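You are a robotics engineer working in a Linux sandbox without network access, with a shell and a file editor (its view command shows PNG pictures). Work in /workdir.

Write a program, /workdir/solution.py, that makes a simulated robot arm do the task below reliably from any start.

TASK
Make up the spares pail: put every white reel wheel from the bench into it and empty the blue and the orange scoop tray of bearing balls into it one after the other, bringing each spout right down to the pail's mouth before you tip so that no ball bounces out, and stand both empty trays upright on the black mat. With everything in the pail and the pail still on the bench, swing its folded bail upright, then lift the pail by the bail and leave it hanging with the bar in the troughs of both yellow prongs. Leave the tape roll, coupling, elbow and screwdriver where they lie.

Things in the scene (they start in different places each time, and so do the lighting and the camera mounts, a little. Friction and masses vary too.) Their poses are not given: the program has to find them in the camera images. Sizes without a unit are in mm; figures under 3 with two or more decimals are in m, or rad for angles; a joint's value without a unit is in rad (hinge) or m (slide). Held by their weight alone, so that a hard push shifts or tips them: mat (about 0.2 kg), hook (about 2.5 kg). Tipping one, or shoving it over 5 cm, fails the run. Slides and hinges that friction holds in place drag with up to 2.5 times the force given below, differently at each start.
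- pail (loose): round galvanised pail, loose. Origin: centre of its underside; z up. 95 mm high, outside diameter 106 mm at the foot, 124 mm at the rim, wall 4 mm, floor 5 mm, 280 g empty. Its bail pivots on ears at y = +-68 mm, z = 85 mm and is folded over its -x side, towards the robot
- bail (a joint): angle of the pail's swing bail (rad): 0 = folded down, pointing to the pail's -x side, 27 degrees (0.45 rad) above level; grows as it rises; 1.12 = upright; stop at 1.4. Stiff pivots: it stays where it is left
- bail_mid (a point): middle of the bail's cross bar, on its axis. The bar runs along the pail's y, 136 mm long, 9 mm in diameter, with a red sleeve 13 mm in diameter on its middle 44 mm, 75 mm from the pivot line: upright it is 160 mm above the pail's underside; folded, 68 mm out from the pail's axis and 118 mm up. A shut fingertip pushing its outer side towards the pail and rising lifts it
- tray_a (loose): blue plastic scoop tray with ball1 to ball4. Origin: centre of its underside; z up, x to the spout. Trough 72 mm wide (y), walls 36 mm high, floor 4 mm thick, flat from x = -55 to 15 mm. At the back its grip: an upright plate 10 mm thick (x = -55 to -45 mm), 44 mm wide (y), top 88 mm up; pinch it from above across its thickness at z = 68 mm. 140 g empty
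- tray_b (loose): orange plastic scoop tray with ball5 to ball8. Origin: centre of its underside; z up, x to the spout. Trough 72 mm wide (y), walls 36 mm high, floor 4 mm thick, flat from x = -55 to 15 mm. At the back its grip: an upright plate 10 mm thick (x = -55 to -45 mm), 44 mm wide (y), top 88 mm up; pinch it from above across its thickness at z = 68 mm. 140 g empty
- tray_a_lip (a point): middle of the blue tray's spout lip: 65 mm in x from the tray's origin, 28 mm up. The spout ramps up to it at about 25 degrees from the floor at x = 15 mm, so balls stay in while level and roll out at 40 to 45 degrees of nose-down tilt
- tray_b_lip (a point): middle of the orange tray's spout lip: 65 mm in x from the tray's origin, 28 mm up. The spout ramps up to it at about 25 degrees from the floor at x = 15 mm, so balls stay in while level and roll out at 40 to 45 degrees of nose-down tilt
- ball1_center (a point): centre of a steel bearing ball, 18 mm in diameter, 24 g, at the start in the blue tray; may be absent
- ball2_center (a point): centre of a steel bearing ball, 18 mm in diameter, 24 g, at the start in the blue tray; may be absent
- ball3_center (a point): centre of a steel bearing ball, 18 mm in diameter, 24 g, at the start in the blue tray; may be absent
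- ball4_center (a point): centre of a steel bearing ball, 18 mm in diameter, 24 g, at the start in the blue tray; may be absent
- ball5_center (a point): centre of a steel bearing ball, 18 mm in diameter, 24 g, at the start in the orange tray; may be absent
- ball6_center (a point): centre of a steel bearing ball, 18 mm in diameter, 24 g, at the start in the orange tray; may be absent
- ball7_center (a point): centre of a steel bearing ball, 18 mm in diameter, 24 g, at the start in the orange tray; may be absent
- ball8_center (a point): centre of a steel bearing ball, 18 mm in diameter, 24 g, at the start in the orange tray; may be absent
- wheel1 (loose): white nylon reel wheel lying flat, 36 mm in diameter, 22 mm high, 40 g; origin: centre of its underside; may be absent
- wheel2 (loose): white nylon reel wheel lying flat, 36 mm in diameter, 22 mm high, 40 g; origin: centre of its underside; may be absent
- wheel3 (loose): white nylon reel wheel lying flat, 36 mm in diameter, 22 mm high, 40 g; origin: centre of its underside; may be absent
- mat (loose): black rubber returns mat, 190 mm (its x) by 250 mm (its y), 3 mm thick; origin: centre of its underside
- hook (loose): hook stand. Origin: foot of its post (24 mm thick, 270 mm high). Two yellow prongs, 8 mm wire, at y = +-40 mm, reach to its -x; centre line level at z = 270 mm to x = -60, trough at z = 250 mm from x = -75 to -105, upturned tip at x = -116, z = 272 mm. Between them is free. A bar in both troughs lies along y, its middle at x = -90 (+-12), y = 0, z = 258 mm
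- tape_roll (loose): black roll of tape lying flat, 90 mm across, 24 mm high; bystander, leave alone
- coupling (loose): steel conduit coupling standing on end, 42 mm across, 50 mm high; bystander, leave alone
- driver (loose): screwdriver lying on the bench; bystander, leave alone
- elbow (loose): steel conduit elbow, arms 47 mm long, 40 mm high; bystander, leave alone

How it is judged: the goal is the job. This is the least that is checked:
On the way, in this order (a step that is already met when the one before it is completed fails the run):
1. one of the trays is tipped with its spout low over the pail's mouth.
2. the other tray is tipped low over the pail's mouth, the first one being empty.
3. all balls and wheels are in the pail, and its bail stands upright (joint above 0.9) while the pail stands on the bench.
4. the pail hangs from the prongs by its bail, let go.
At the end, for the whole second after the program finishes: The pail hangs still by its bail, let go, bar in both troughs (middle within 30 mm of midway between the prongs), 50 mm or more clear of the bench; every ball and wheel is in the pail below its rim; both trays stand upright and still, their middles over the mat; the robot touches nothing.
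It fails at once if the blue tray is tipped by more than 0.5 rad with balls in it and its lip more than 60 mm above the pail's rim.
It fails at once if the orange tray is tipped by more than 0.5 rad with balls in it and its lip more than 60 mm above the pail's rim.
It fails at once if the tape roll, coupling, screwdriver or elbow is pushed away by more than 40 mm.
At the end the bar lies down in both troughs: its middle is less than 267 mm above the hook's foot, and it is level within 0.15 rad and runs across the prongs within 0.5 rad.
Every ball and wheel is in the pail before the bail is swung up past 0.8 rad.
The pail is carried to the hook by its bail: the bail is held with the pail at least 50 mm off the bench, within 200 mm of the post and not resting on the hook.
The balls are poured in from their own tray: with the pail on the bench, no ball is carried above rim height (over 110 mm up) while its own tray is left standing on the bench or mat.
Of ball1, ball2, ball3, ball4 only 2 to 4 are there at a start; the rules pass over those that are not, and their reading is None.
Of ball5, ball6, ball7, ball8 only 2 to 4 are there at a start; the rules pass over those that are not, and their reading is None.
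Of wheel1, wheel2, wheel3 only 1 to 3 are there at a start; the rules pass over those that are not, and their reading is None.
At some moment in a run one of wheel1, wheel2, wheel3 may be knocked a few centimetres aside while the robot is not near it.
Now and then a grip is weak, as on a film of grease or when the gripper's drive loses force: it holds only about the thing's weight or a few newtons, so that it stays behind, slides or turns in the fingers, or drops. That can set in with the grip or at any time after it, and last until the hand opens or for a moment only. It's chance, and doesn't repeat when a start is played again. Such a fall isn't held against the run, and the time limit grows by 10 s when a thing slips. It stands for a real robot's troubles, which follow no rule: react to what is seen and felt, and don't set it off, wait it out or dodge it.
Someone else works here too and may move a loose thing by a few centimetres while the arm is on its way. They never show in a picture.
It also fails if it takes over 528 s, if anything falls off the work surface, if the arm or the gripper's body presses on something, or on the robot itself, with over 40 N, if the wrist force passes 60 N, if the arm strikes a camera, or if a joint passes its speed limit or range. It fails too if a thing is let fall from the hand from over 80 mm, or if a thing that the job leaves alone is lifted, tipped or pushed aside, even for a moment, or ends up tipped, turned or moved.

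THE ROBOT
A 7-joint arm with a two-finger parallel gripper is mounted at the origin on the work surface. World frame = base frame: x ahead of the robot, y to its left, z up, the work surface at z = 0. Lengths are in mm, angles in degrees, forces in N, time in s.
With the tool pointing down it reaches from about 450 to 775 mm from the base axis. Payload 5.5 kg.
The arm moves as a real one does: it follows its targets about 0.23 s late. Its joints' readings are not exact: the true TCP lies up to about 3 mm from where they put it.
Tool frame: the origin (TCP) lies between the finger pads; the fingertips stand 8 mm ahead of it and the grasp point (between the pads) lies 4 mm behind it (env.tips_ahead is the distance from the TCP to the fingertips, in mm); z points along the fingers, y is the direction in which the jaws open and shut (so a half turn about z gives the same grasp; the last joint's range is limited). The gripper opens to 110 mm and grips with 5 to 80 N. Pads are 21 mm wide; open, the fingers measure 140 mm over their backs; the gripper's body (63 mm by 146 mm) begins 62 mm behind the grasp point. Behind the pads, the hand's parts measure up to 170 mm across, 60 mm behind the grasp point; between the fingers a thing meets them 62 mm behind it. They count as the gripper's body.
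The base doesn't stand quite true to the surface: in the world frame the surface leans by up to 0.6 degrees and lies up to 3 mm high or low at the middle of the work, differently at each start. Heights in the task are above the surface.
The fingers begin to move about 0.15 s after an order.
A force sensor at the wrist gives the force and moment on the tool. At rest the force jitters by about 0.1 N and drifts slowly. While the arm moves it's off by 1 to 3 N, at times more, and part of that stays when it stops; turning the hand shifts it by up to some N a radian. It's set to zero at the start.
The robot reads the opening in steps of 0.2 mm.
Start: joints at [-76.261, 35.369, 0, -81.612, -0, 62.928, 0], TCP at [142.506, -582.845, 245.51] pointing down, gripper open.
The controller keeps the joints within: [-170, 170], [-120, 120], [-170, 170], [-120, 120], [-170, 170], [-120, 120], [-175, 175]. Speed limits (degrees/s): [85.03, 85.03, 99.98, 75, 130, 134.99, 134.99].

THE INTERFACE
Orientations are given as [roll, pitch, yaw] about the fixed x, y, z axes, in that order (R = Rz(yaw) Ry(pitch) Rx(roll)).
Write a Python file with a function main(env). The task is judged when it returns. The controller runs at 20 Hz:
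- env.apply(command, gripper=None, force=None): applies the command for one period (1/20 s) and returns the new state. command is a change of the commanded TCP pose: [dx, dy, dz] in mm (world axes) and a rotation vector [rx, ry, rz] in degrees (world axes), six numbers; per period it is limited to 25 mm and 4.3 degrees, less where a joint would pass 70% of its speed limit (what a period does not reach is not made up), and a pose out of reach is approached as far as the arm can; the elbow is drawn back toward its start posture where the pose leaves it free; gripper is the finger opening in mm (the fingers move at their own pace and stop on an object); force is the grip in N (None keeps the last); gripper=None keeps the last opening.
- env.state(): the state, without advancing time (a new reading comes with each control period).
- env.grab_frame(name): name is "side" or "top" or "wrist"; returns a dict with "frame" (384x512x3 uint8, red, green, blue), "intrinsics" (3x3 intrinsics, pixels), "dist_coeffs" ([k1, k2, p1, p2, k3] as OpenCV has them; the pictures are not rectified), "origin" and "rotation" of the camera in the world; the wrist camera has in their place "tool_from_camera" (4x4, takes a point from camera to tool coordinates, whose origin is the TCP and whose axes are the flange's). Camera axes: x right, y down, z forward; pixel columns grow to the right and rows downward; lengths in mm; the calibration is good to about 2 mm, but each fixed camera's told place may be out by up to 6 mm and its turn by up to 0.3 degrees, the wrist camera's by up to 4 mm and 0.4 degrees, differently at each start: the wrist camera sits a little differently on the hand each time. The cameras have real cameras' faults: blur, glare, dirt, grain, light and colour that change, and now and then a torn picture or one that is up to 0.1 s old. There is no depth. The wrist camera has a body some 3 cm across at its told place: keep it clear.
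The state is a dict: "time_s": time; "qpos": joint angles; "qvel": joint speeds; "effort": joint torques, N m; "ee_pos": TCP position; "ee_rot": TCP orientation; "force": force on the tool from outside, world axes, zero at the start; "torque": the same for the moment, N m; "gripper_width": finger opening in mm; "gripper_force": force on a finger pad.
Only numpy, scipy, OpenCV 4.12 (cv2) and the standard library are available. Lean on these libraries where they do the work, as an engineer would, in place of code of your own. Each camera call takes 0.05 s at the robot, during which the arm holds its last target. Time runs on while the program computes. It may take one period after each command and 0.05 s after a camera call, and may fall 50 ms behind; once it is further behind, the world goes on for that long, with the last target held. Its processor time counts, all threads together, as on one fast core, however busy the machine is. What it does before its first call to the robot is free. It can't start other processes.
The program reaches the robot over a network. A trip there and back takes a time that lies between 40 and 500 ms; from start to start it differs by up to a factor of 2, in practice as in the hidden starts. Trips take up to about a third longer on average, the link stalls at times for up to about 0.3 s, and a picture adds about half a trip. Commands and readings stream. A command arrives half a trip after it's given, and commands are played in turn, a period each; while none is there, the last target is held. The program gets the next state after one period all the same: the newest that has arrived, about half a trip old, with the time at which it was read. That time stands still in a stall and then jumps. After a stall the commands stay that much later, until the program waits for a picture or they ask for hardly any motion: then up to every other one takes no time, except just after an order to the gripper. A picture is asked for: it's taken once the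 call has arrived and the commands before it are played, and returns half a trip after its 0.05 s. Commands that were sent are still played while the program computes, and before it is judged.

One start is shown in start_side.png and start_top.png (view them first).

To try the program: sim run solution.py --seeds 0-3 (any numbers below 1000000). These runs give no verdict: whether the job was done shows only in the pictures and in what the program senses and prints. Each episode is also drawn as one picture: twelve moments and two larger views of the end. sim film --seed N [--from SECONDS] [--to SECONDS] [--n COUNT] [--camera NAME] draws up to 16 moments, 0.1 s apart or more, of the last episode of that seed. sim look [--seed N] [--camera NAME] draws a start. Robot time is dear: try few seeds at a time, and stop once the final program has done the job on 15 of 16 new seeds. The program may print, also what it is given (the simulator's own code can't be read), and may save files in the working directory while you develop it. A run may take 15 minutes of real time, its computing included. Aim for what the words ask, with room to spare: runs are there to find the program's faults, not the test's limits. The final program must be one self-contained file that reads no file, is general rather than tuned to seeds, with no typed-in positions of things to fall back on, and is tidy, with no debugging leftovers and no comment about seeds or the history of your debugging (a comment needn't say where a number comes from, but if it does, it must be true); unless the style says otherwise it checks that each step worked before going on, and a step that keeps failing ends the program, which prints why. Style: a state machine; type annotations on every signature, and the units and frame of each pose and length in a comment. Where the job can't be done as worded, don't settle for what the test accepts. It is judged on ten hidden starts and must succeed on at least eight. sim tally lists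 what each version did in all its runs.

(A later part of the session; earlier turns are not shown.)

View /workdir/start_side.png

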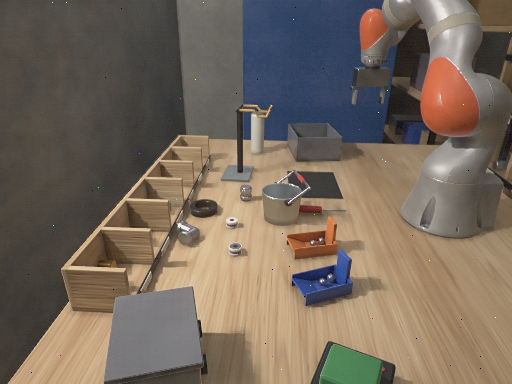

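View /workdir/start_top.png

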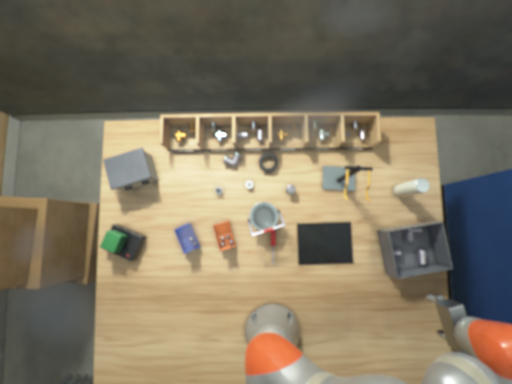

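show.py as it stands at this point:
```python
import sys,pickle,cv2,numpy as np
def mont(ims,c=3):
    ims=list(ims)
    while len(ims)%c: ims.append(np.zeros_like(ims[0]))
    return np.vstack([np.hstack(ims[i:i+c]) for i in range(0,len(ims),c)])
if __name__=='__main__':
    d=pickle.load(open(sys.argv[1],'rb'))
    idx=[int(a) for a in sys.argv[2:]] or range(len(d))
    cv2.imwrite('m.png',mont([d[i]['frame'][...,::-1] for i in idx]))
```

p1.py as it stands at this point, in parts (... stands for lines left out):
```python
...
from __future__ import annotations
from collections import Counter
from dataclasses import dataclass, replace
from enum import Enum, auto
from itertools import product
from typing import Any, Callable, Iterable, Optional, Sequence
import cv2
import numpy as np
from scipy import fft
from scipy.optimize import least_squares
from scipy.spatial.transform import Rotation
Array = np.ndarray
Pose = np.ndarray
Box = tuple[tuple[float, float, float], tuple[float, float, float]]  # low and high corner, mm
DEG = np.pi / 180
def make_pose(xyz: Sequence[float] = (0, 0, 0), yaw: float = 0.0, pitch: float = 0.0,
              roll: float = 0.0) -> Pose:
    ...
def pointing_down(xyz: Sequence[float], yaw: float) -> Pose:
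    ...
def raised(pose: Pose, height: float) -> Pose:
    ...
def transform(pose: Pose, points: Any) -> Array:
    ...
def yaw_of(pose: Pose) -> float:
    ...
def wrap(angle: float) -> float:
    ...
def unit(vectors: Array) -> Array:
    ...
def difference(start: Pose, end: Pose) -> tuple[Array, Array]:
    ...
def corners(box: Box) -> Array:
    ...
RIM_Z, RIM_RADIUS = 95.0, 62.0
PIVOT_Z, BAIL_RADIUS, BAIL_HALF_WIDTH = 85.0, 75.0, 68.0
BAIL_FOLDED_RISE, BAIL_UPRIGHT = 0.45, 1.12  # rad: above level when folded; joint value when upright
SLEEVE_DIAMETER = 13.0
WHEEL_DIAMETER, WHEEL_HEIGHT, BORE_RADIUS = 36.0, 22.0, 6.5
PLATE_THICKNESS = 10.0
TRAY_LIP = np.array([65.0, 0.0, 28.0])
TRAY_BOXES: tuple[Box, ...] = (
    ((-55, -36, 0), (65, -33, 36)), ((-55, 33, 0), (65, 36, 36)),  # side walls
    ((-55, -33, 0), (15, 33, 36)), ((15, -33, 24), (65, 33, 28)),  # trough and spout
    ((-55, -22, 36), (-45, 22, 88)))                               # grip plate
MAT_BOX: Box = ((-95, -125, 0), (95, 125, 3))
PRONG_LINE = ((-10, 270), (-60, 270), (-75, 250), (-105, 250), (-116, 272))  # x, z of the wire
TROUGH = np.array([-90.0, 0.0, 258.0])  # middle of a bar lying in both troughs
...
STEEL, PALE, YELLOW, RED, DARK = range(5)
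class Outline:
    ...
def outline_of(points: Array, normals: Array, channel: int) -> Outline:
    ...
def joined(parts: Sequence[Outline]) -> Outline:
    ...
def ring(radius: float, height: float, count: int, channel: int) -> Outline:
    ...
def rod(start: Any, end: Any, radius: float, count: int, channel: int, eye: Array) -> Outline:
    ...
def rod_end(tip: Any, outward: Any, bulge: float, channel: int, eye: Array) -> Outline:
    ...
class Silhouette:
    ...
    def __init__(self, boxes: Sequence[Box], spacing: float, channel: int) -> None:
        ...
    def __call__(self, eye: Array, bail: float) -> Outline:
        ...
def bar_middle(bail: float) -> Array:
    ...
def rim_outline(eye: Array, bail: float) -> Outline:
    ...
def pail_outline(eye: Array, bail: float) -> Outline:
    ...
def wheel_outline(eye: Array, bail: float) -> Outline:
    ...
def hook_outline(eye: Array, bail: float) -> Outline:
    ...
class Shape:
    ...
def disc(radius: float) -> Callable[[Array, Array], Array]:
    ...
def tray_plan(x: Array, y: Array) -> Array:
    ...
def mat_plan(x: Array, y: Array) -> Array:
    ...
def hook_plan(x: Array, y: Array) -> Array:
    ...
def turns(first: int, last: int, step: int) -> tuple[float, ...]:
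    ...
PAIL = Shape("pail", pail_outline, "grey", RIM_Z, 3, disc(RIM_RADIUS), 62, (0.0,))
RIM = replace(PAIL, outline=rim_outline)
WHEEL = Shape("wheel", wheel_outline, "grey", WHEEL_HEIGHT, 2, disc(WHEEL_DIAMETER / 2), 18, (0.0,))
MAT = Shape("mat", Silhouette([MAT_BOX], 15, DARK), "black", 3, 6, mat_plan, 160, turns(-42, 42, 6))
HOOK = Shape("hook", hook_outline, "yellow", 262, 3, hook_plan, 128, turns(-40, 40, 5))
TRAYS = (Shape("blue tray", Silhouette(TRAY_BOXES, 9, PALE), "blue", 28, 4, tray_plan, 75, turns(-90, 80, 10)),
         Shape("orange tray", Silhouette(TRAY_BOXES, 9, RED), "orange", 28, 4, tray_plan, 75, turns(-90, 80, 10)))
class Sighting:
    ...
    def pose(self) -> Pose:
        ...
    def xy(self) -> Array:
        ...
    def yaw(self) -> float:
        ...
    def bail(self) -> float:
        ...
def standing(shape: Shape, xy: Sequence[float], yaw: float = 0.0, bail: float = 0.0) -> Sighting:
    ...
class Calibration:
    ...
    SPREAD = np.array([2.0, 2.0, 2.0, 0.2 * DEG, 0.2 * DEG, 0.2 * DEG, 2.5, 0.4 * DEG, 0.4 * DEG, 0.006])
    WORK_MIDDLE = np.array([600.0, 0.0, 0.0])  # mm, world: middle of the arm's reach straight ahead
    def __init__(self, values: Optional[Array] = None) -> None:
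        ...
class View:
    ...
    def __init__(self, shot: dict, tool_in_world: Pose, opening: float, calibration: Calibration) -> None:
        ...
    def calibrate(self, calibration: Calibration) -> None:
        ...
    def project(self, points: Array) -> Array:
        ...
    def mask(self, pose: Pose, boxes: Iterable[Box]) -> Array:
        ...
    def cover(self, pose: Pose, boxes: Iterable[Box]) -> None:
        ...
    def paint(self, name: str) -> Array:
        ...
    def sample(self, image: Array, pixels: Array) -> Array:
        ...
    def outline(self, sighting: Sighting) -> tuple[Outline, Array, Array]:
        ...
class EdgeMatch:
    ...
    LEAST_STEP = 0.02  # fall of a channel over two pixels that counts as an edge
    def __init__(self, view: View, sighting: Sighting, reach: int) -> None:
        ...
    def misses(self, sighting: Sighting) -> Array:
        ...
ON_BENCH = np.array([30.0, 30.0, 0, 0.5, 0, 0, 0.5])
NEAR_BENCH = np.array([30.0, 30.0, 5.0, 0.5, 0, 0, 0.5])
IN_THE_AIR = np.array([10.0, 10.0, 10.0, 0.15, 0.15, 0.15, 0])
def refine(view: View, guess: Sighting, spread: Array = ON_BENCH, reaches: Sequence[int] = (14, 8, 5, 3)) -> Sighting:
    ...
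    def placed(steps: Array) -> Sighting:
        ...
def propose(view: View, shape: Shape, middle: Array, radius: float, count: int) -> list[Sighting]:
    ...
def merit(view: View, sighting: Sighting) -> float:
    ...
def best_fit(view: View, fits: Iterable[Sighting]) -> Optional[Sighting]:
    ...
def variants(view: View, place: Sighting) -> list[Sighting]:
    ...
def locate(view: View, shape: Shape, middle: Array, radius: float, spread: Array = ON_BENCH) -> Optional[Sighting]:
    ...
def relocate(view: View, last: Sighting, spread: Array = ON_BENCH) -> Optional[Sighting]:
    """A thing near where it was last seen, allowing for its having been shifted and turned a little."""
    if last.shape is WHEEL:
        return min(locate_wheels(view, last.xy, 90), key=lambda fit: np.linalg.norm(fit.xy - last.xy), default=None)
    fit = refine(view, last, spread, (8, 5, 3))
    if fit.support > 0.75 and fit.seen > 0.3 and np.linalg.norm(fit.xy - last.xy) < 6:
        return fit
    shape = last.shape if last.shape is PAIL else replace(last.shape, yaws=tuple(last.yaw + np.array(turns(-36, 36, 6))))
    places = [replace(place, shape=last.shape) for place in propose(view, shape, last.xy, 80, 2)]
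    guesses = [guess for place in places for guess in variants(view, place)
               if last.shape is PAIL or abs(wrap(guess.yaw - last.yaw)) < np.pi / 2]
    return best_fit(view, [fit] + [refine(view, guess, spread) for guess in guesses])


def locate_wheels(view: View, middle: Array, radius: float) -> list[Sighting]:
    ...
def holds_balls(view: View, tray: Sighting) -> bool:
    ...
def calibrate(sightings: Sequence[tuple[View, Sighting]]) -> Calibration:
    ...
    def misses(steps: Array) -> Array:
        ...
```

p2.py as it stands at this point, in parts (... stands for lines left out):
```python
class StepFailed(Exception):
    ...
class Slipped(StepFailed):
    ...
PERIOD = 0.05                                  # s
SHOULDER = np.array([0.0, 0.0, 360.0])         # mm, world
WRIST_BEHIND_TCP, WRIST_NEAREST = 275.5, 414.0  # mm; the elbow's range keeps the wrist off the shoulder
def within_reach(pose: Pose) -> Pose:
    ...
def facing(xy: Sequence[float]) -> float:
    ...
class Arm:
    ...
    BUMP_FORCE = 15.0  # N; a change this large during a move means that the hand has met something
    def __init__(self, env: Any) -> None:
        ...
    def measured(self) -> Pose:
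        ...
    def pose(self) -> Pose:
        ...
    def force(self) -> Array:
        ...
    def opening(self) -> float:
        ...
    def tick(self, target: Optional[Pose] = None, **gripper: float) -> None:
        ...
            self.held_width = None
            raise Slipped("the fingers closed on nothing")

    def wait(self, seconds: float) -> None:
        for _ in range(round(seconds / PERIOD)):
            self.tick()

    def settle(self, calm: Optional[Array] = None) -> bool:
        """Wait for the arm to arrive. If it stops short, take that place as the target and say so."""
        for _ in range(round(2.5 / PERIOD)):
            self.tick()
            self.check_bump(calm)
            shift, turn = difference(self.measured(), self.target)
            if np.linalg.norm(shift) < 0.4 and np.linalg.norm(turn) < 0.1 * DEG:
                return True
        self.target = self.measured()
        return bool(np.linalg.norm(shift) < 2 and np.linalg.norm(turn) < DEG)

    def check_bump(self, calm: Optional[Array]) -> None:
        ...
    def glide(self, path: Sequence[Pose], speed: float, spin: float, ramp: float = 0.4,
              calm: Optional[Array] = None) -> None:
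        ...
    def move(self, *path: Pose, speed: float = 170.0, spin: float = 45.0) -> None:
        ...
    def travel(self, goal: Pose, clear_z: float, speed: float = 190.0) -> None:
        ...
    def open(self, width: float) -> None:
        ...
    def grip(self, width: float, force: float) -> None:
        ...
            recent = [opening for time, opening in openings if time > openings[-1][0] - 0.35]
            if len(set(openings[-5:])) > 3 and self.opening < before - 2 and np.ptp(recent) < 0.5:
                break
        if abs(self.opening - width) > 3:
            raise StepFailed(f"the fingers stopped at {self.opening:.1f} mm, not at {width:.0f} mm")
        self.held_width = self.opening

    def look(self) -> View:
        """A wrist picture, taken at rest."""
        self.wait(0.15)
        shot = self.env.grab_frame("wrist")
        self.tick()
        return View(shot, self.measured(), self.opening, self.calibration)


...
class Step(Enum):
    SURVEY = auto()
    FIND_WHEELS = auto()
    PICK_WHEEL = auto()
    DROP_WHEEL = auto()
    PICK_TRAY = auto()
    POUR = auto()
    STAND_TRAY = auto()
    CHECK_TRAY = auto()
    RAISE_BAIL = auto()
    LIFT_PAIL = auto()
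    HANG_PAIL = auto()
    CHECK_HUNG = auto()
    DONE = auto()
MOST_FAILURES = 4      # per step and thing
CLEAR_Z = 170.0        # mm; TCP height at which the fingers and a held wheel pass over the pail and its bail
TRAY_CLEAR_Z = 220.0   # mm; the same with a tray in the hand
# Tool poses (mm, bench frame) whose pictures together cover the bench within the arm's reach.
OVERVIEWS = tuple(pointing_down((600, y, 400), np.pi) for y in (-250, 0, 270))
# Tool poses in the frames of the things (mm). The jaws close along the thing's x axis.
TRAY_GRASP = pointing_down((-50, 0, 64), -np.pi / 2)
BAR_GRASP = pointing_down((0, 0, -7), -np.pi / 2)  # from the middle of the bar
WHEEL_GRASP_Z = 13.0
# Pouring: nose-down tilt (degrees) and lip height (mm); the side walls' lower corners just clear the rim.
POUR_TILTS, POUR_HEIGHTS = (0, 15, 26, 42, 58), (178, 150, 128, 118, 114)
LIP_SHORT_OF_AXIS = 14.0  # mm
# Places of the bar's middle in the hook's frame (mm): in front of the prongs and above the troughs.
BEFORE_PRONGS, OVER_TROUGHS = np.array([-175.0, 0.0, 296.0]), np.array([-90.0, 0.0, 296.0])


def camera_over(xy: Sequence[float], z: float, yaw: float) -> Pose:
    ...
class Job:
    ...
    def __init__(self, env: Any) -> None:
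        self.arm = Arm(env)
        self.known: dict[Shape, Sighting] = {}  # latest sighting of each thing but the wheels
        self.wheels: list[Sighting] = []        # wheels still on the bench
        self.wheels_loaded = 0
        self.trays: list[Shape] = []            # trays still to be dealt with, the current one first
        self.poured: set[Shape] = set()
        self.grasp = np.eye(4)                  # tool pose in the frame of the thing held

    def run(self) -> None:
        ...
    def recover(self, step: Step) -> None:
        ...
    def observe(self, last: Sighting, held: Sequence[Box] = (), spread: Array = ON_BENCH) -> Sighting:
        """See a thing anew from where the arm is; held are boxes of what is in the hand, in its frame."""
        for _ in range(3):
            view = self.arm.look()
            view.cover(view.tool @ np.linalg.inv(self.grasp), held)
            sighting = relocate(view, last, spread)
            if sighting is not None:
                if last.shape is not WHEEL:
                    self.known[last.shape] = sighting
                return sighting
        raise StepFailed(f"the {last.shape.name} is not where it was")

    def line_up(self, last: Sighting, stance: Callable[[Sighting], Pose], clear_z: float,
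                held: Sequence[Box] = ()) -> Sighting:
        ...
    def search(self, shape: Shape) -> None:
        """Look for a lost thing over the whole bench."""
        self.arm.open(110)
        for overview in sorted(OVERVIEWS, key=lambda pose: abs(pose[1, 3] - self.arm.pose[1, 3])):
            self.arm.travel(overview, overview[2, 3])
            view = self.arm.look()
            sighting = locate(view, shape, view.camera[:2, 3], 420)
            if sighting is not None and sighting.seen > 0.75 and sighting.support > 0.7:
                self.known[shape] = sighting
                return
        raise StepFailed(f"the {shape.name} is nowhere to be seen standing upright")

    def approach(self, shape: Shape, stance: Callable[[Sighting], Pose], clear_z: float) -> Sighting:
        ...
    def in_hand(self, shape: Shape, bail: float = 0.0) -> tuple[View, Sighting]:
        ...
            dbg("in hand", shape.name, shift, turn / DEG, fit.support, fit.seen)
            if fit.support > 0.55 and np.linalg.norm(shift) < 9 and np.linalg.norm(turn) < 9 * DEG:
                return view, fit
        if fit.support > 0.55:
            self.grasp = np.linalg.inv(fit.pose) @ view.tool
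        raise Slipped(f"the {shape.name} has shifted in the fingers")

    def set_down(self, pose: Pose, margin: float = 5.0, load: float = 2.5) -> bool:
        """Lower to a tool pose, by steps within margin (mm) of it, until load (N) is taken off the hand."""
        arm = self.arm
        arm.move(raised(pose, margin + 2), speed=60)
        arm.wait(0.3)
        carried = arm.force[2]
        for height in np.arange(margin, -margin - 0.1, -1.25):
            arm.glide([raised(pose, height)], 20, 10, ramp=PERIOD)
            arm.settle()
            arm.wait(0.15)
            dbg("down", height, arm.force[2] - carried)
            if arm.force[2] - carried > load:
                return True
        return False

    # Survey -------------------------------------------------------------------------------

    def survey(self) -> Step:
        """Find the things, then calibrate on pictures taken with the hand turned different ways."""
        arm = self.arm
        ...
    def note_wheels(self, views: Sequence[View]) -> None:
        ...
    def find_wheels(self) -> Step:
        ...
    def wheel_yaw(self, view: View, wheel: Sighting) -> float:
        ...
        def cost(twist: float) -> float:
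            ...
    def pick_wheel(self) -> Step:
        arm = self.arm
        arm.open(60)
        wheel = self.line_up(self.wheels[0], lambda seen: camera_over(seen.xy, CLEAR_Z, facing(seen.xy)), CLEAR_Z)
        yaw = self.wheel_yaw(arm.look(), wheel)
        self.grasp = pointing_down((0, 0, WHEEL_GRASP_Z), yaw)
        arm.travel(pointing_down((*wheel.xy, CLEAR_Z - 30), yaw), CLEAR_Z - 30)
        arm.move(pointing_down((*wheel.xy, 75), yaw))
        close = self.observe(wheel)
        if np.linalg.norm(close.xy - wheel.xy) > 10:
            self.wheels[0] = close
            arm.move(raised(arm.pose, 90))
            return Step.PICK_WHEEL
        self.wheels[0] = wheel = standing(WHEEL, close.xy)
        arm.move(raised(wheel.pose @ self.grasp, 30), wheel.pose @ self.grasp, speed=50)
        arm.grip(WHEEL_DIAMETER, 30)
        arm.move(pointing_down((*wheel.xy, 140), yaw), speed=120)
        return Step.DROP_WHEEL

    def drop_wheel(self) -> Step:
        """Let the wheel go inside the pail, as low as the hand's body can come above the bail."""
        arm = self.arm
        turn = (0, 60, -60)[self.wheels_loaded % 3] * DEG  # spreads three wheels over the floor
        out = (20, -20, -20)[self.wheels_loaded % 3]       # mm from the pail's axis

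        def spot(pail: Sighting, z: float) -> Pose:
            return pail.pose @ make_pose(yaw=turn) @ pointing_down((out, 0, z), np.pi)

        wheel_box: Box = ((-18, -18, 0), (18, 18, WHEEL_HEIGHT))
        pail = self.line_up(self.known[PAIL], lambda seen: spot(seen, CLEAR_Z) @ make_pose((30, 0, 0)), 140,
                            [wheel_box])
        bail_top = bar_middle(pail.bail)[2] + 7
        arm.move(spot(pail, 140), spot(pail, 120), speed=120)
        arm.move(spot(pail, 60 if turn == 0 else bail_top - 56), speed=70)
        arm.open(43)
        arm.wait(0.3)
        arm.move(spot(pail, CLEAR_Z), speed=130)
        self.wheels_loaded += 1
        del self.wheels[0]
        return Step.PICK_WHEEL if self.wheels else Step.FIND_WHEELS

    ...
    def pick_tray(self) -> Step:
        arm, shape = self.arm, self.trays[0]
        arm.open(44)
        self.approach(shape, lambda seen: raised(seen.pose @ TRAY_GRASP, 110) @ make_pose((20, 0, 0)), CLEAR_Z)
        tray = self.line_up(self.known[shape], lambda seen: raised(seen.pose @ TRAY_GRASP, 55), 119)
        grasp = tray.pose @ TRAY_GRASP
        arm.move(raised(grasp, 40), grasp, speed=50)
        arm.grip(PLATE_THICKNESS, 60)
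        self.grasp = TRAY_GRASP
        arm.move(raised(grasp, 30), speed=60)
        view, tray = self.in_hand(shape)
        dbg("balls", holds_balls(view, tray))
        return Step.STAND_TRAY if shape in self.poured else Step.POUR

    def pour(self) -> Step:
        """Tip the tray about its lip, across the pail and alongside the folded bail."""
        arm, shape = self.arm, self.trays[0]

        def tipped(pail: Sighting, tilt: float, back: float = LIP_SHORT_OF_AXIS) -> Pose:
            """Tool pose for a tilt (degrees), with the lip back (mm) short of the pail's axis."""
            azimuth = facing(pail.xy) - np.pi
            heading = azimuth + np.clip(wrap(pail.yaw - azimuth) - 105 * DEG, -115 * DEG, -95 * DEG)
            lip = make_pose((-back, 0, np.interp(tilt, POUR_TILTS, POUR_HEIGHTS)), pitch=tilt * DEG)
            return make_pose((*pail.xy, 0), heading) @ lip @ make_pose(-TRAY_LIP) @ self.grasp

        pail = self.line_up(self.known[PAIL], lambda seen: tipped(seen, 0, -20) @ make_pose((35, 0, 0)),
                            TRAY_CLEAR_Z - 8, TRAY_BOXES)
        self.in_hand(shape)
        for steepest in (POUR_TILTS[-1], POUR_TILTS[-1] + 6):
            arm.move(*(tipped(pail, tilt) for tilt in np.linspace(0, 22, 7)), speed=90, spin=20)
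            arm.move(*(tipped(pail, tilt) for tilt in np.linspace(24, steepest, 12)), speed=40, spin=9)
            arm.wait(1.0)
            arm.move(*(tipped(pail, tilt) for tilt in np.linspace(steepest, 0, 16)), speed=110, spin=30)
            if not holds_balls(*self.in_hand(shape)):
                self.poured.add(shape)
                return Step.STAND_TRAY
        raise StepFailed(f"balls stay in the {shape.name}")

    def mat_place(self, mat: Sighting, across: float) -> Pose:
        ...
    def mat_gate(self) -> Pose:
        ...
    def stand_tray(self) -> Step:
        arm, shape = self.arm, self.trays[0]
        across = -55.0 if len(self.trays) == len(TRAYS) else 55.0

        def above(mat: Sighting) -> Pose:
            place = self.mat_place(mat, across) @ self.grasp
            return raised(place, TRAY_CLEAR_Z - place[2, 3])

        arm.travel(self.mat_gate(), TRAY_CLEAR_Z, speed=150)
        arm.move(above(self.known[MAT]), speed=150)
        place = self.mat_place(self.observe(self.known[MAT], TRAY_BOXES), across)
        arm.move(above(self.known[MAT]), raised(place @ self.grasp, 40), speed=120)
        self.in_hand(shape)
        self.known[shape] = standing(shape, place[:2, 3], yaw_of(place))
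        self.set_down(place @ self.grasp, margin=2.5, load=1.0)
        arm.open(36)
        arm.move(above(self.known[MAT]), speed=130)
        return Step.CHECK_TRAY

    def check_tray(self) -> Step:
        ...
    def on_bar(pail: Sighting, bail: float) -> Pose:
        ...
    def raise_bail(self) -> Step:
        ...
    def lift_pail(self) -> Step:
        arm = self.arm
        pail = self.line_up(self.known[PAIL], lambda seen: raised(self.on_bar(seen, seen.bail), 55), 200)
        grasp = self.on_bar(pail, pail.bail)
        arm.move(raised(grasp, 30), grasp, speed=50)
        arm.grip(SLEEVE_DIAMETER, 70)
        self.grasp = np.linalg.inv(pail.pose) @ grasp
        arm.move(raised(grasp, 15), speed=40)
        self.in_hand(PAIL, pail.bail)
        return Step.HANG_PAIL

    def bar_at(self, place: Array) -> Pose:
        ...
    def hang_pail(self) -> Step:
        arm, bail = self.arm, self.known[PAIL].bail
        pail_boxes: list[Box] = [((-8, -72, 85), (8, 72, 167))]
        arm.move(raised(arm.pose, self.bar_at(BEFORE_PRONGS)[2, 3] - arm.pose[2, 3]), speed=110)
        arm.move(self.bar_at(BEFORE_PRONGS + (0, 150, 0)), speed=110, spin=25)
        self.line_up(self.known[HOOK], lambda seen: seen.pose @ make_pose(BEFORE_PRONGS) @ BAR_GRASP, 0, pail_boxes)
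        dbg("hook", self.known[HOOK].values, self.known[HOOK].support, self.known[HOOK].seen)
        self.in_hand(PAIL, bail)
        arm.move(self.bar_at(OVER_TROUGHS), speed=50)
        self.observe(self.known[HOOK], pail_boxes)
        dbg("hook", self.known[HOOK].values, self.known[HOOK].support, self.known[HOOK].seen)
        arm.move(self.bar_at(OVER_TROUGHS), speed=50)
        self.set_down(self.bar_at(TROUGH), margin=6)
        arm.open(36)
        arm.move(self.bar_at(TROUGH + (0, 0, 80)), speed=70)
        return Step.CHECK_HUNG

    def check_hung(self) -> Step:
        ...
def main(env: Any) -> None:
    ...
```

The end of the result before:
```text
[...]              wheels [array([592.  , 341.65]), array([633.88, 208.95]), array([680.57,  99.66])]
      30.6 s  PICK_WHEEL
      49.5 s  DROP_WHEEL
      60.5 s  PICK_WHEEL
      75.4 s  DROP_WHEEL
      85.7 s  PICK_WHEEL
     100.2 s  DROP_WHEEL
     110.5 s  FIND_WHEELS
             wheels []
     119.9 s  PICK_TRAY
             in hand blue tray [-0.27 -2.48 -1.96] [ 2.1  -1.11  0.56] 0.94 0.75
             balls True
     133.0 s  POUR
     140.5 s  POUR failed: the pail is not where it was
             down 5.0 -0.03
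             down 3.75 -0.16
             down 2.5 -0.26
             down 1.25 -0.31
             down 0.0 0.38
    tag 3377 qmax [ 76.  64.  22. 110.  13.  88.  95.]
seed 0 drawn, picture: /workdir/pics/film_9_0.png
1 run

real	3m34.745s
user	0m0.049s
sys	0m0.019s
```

```bash
cd /workdir; python3 - <<'E'
import numpy as np,pickle,cv2
from show import mont
np.set_printoptions(precision=1,suppress=True,linewidth=200)
L=np.load('data/r3377.npy'); print(L[-60::2,:9])
d=pickle.load(open('data/r3377.pkl','rb')); print(len(d))
cv2.imwrite('m.png',mont([f['frame'][...,::-1] for f in d[-16:]],4))
E
```

View /workdir/m.png

View /workdir/pics/film_9_0.png

```text
[[150.  415.7 223.5  71.   -0.9  -2.2  -1.7   9.9  60. ]
 [150.1 415.7 223.5  71.   -0.7  -2.1  -1.6   9.9  60. ]
 [150.2 415.7 223.5  70.5  -0.8  -2.2  -1.6   9.9  60. ]
 [150.3 415.7 223.5  70.3  -0.8  -2.3  -1.8   9.9  60. ]
 [150.4 415.7 223.5  70.   -0.8  -2.3  -1.9   9.9  60. ]
 [150.5 415.6 223.5  69.8  -0.7  -2.1  -1.8   9.9  60. ]
 [150.6 415.6 223.5  69.8  -0.7  -2.1  -1.7   9.9  60. ]
 [150.7 415.6 223.5  69.8  -0.7  -2.2  -1.7   9.9  60. ]
 [150.8 415.6 223.5  69.7  -0.7  -2.1  -1.6   9.9  60. ]
 [150.9 415.6 223.5  69.7  -0.7  -2.1  -1.7   9.9  60. ]
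 [151.  415.6 223.5  69.7  -0.7  -2.2  -1.5   9.9  60. ]
 [151.1 415.7 223.5  69.3  -0.6  -2.4  -1.9   9.9  60. ]
 [151.2 415.6 223.5  69.1  -0.7  -2.4  -1.7   9.9  60. ]
 [151.2 415.7 223.5  68.8  -0.6  -2.2  -1.8   9.9  60. ]
 [151.4 415.6 223.5  68.6  -0.6  -2.3  -1.8   9.9  60. ]
 [151.5 415.7 223.5  68.5  -0.7  -2.3  -1.7   9.9  60. ]
 [151.6 415.6 223.5  68.5  -0.6  -2.2  -1.8   9.9  60. ]
 [151.7 415.7 223.5  68.5  -0.8  -2.2  -1.7   9.9  60. ]
 [151.8 415.7 223.5  68.5  -0.6  -2.2  -1.9   9.9  60. ]
 [151.9 415.6 223.5  68.5  -0.7  -2.2  -1.9   9.9  60. ]
 [152.  415.7 223.5  68.3  -0.6  -2.3  -1.7   9.9  60. ]
 [152.  415.7 223.5  68.1  -0.5  -2.1  -1.8   9.9  60. ]
 [152.2 415.6 223.5  67.5  -0.8  -2.2  -1.8   9.9  60. ]
 [152.3 415.6 223.5  67.4  -0.8  -2.4  -1.8   9.9  60. ]
 [152.4 415.6 223.5  67.3  -1.2  -2.2  -0.6   9.9  60. ]
 [152.5 415.6 223.5  67.3  -1.4  -2.2  -0.2   9.9  60. ]
 [152.6 415.7 223.5  67.3  -1.6  -2.3   0.4   9.9  60. ]
 [152.7 415.6 223.5  67.3  -1.6  -2.3   0.5   9.9  60. ]
 [152.8 415.7 223.5  67.3  -1.8  -2.3   0.8   9.9  60. ]
 [152.9 415.6 223.5  67.1  -6.8  -4.9  23.8   9.9  60. ]]
26
```

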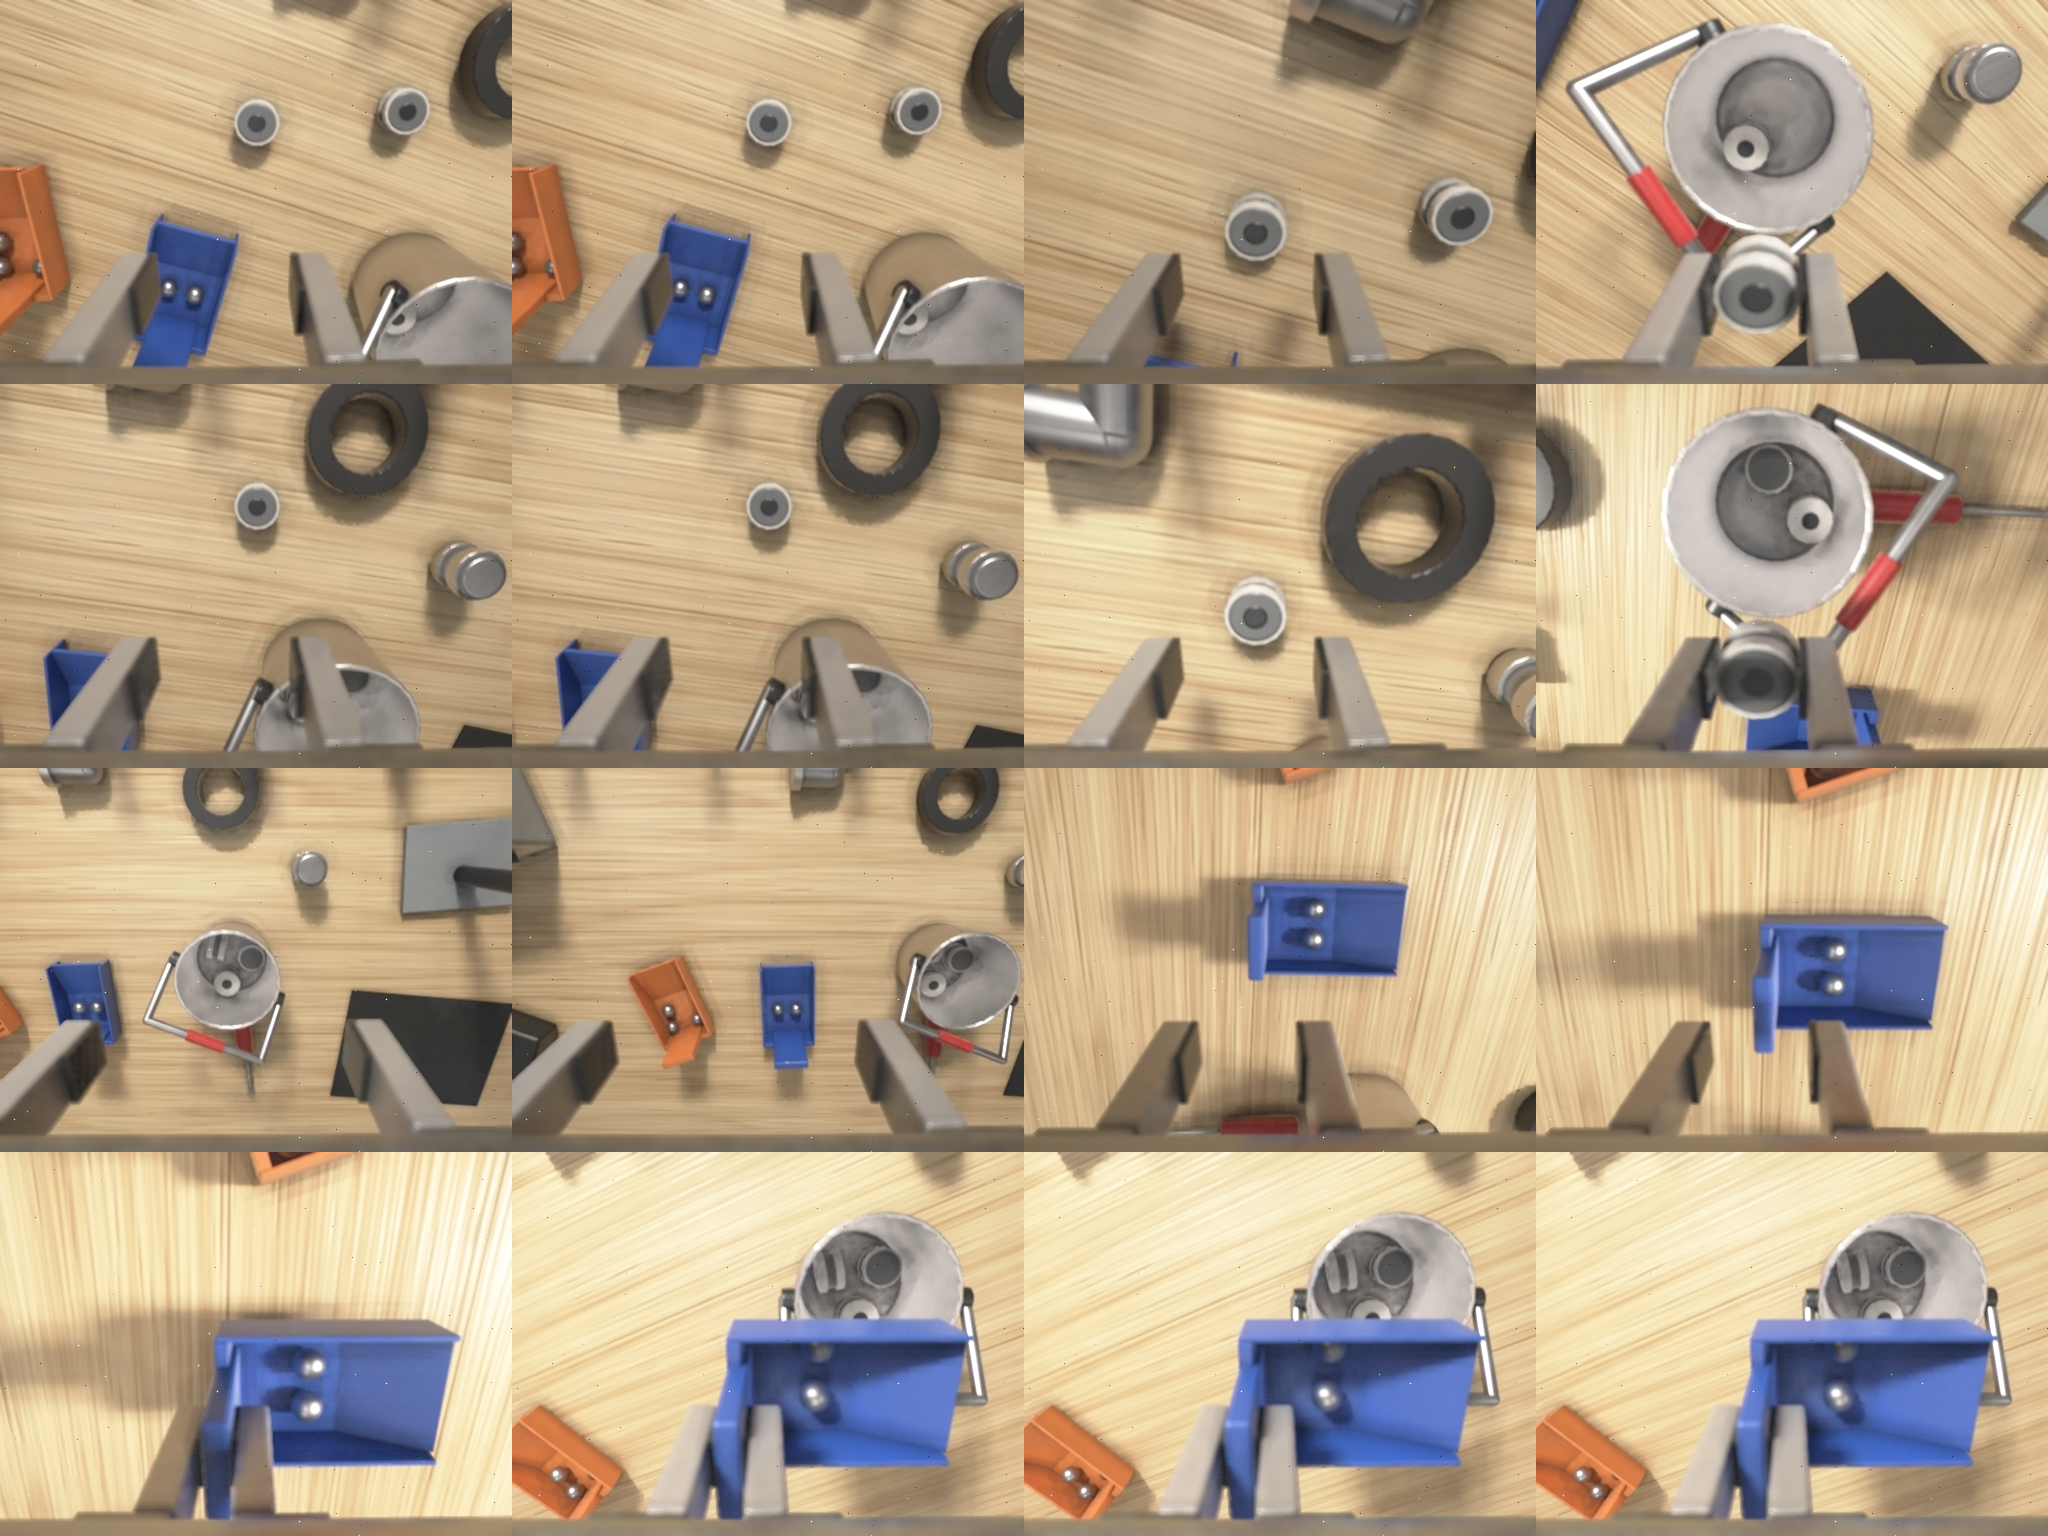

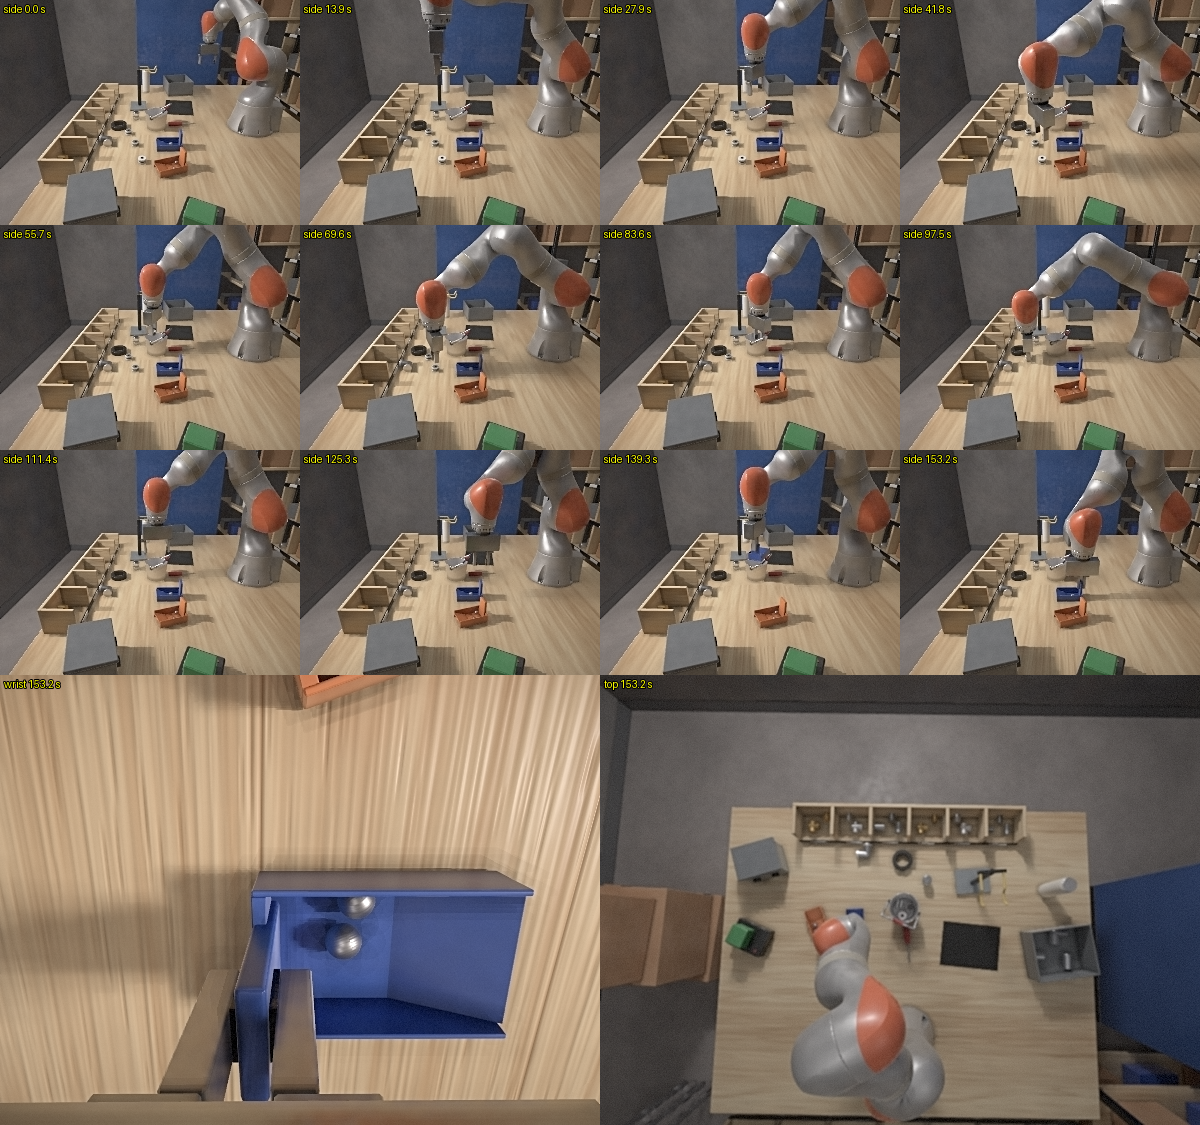

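```bash
cd /workdir; cat > plot.py <<'E'
import sys,numpy as np,cv2
L=np.load(f'data/r{sys.argv[1]}.npy'); t0,t1=(float(a) for a in sys.argv[2:4]) if len(sys.argv)>2 else (0,1e9)
L=L[(L[:,0]>=t0)&(L[:,0]<=t1)]; t=L[:,0]; W=1600; im=np.full((900,W,3),255,np.uint8)
X=(t-t[0])/(t[-1]-t[0])*(W-60)+50
for r,(cols,lab) in enumerate((([3],'z'),([4,5,6],'F'),([7,8],'width,grip'))):
    v=L[:,cols]; lo,hi=v.min(),v.max()+1e-6
    for c,col in zip(cols,((0,0,255),(0,150,0),(255,0,0))):
        cv2.polylines(im,[np.c_[X,r*300+280-(L[:,c]-lo)/(hi-lo)*260].astype(np.int32)],False,col,1)
    for k in np.linspace(0,1,5): cv2.putText(im,f'{lo+k*(hi-lo):.1f}',(0,int(r*300+284-k*260)),0,.4,(0,0,0))
    cv2.putText(im,lab,(60,r*300+15),0,.5,(0,0,0))
for k in np.linspace(0,1,17): cv2.putText(im,f'{t[0]+k*(t[-1]-t[0]):.1f}',(int(35+k*(W-70)),897),0,.4,(0,0,0))
cv2.imwrite('m2.png',im)
E
python3 plot.py 3377 0 152
python3 - <<'E'
s=open('p1.py').read()
s=s.replace("""    return best_fit(view, [fit] + [refine""","""    if last.shape is PAIL:
        guesses += [standing(PAIL, guess.xy, last.yaw, last.bail) for guess in guesses[::2]]
    return best_fit(view, [fit] + [refine""")
open('p1.py','w').write(s)
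s=open('p2.py').read()
s=s.replace('''    def look(self)''','''    def squeeze(self, force: float) -> None:
        """Change the force (N) of the grip."""
        self.tick(force=force)

    def look(self)''')
s=s.replace('''    def set_down(self, pose: Pose, margin: float = 5.0, load: float = 2.5) -> bool:
        """Lower to a tool pose, by steps within margin (mm) of it, until load (N) is taken off the hand."""
        arm = self.arm
        arm.move(raised(pose, margin + 2), speed=60)
        arm.wait(0.3)
        carried = arm.force[2]
        for height in np.arange(margin, -margin - 0.1, -1.25):
            arm.glide([raised(pose, height)], 20, 10, ramp=PERIOD)
            arm.settle()
            arm.wait(0.15)
            dbg("down", height, arm.force[2] - carried)
            if arm.force[2] - carried > load:
                return True
        return False
''','''    def set_down(self, pose: Pose, margin: float = 6.0) -> None:
        """Lower what is held, by steps within margin (mm) of a tool pose, until it is felt to rest.

        The arm is stiff, so the grip is slackened first: the thing then gives in the fingers.
        """
        arm = self.arm
        arm.squeeze(SLACK_GRIP)
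        arm.move(raised(pose, margin + 1), speed=60)
        carried = arm.steady_force()[2]
        for height in np.arange(margin, -margin, -1.0):
            arm.glide([raised(pose, height)], 30, 10, ramp=PERIOD)
            arm.settle()
            relief = arm.steady_force()[2] - carried
            dbg("down", height, relief)
            if relief > TOUCH_FORCE:
                return
''')
s=s.replace('''    def settle(self, calm''','''    def steady_force(self) -> Array:
        """The wrist force (N, world axes) averaged over a few periods."""
        readings = []
        for _ in range(5):
            self.tick()
            readings.append(self.force)
        return np.mean(readings, 0)

    def settle(self, calm''')
s=s.replace("WHEEL_GRASP_Z = 13.0\n","WHEEL_GRASP_Z = 13.0\nSLACK_GRIP, FIRM_GRIP, TOUCH_FORCE = 12.0, 70.0, 0.9  # N\n")
s=s.replace("margin=2.5, load=1.0","margin=4").replace("self.set_down(self.bar_at(TROUGH), margin=6)","self.set_down(self.bar_at(TROUGH))")
s=s.replace("""        arm.grip(PLATE_THICKNESS, 60)
        self.grasp = TRAY_GRASP
        arm.move(raised(grasp, 30), speed=60)
""","""        arm.grip(PLATE_THICKNESS, 25)
        self.grasp = TRAY_GRASP
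        self.lift_off(30)
""")
s=s.replace("""        arm.grip(SLEEVE_DIAMETER, 70)
        self.grasp = np.linalg.inv(pail.pose) @ grasp
        arm.move(raised(grasp, 15), speed=40)
""","""        arm.grip(SLEEVE_DIAMETER, 25)
        self.grasp = np.linalg.inv(pail.pose) @ grasp
        self.lift_off(20)
""")
s=s.replace('''    def set_down(''','''    def lift_off(self, height: float) -> None:
        """Lift what is held by height (mm), tightening the grip once it is off the bench."""
        start = self.arm.pose
        self.arm.glide([raised(start, 4)], 20, 10)
        self.arm.squeeze(FIRM_GRIP)
        self.arm.move(raised(start, height), speed=50)

    def set_down(''')
s=s.replace("tipped(seen, 0, -20) @ make_pose((35, 0, 0)),","raised(tipped(seen, 0, -60), 30) @ make_pose((85, 0, 0)),")
s=s.replace("        self.in_hand(shape)\n        for steepest","        dbg('pail', pail.values, pail.support, pail.seen)\n        arm.move(tipped(pail, 0))\n        self.in_hand(shape)\n        for steepest")
# single look for the wheel's yaw
s=s.replace("self.wheel_yaw(arm.look(), wheel)","self.wheel_yaw(self.view, wheel)")
s=s.replace("            view = self.arm.look()\n            view.cover","            view = self.view = self.arm.look()\n            view.cover")
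s=s.replace("        self.grasp = np.eye(4) ","        self.view: Optional[View] = None        # the picture last used to observe a thing\n        self.grasp = np.eye(4) ")
s=s.replace("""        arm.travel(pointing_down((*wheel.xy, CLEAR_Z - 30), yaw), CLEAR_Z - 30)
        arm.move(pointing_down((*wheel.xy, 75), yaw))
""","""        arm.travel(pointing_down((*wheel.xy, 75), yaw), CLEAR_Z)
""")
s=s.replace("""        arm.move(spot(pail, 140), spot(pail, 120), speed=120)
""","""        arm.move(spot(pail, 150), spot(pail, 120), speed=120)
""")
open('p2.py','w').write(s)
E
cat p1.py p2.py dev_tail.py > dev.py; time sim run dev.py --seeds 1
```

View /workdir/m2.png

```text
seed 1: ran (261.67 s, 11.8 s of it while the program computed)
  peaks (forces smoothed over 0.04 s; joint_speed as a share of its limit): {'wrist_N': 5.92, 'joint_speed': 0.5}; upsets: ['wheel3 knocked at 59.8 s']
  printed:
       0.0 s  SURVEY
             cal [-0.46 -0.1  -0.69 -0.4   0.47  0.12 -0.99 -0.08  0.04  0.04] 12
             [('pail', array([524.9 ,  58.46,   0.  ,   0.35,   0.  ,   0.  ,   0.05])), ('mat', array([ 398.86, -245.18,    0.  ,   -0.01,    0.  ,    0.  ,    0.  ])), ('hook', array([ 661.17, -328.76,    0.  ,    0.12,    0.  ,    0.  ,    0.  ])), ('blue tray', array([402.88, 385.04,   0.  ,   0.05,   0.  ,   0.  ,   0.  ])), ('orange tray', array([431.93, 231.06,   0.  ,  -0.17,   0.  ,   0.  ,   0.  ]))]
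             wheels [array([668.73,  84.59])]
      31.6 s  PICK_WHEEL
      47.9 s  DROP_WHEEL
      57.9 s  FIND_WHEELS
             wheels []
      66.2 s  PICK_TRAY
             in hand orange tray [-1.41 -2.17 -5.81] [ 0.55 -2.27  0.36] 0.96 0.75
             balls True
      80.1 s  POUR
             pail [525.12  58.83   0.     0.39   0.     0.     0.01] 0.81 0.64
             in hand orange tray [-2.43  0.84 -6.89] [-2.38 -0.43  0.3 ] 0.85 0.73
             in hand orange tray [-2.59  1.06 -6.26] [-2.26 -0.7   0.4 ] 0.88 0.75
     100.8 s  STAND_TRAY
             in hand orange tray [ 0.79  2.72 -4.73] [-1.05  1.79  0.35] 0.96 0.75
             down 4.0 0.18
             down 3.0 0.15
             down 2.0 0.19
             down 1.0 0.17
             down 0.0 6.24
     121.5 s  CHECK_TRAY
     125.0 s  PICK_TRAY
             in hand blue tray [-1.19 -4.39 -5.94] [ 2.19 -2.33  0.87] 0.88 0.77
             balls True
     140.5 s  POUR
             pail [525.04  58.44   0.     0.39   0.     0.     0.02] 0.84 0.64
             in hand blue tray [-3.18  0.72 -5.92] [-1.81 -0.92  0.29] 0.94 0.75
             in hand blue tray [-3.5   0.87 -5.84] [-1.79 -1.24  0.21] 0.94 0.78
     161.4 s  STAND_TRAY
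             in hand blue tray [ 0.6   3.61 -5.45] [-1.29  1.68  0.2 ] 0.96 0.78
             down 4.0 0.16
             down 3.0 -0.06
             down 2.0 -0.02
             down 1.0 -0.03
             down 0.0 4.76
     181.4 s  CHECK_TRAY
     184.4 s  RAISE_BAIL
             pail [523.76  56.57   0.     0.37   0.     0.     0.07] 0.77
             pail [547.05  67.69   0.     0.39   0.     0.     0.76] 0.64
     205.1 s  RAISE_BAIL failed: the bail stands at 0.76 rad
     207.7 s  RAISE_BAIL
             pail [546.99  67.67   0.     0.4    0.     0.     0.76] 0.66
             pail [559.41  74.23   0.     0.39   0.     0.     0.91] 0.64
     222.6 s  RAISE_BAIL failed: the bail stands at 0.91 rad
     225.3 s  RAISE_BAIL
             pail [559.32  74.24   0.     0.38   0.     0.     0.91] 0.64
             pail [570.08  78.     0.     0.37   0.     0.     0.94] 0.62
     240.0 s  RAISE_BAIL failed: the bail stands at 0.94 rad
     242.8 s  RAISE_BAIL
             pail [570.11  78.     0.     0.37   0.     0.     0.94] 0.62
             pail [579.57  81.19   0.     0.36   0.     0.     0.97] 0.65
     257.2 s  RAISE_BAIL failed: the bail stands at 0.97 rad
    Giving up: RAISE_BAIL failed 4 times, last because the bail stands at 0.97 rad.
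    tag 87286 qmax [ 76.  63.  30. 114.  44.  88. 111.]
seed 1 drawn, picture: /workdir/pics/film_10_1.png
1 run

real	5m25.935s
user	0m0.050s
sys	0m0.012s
```

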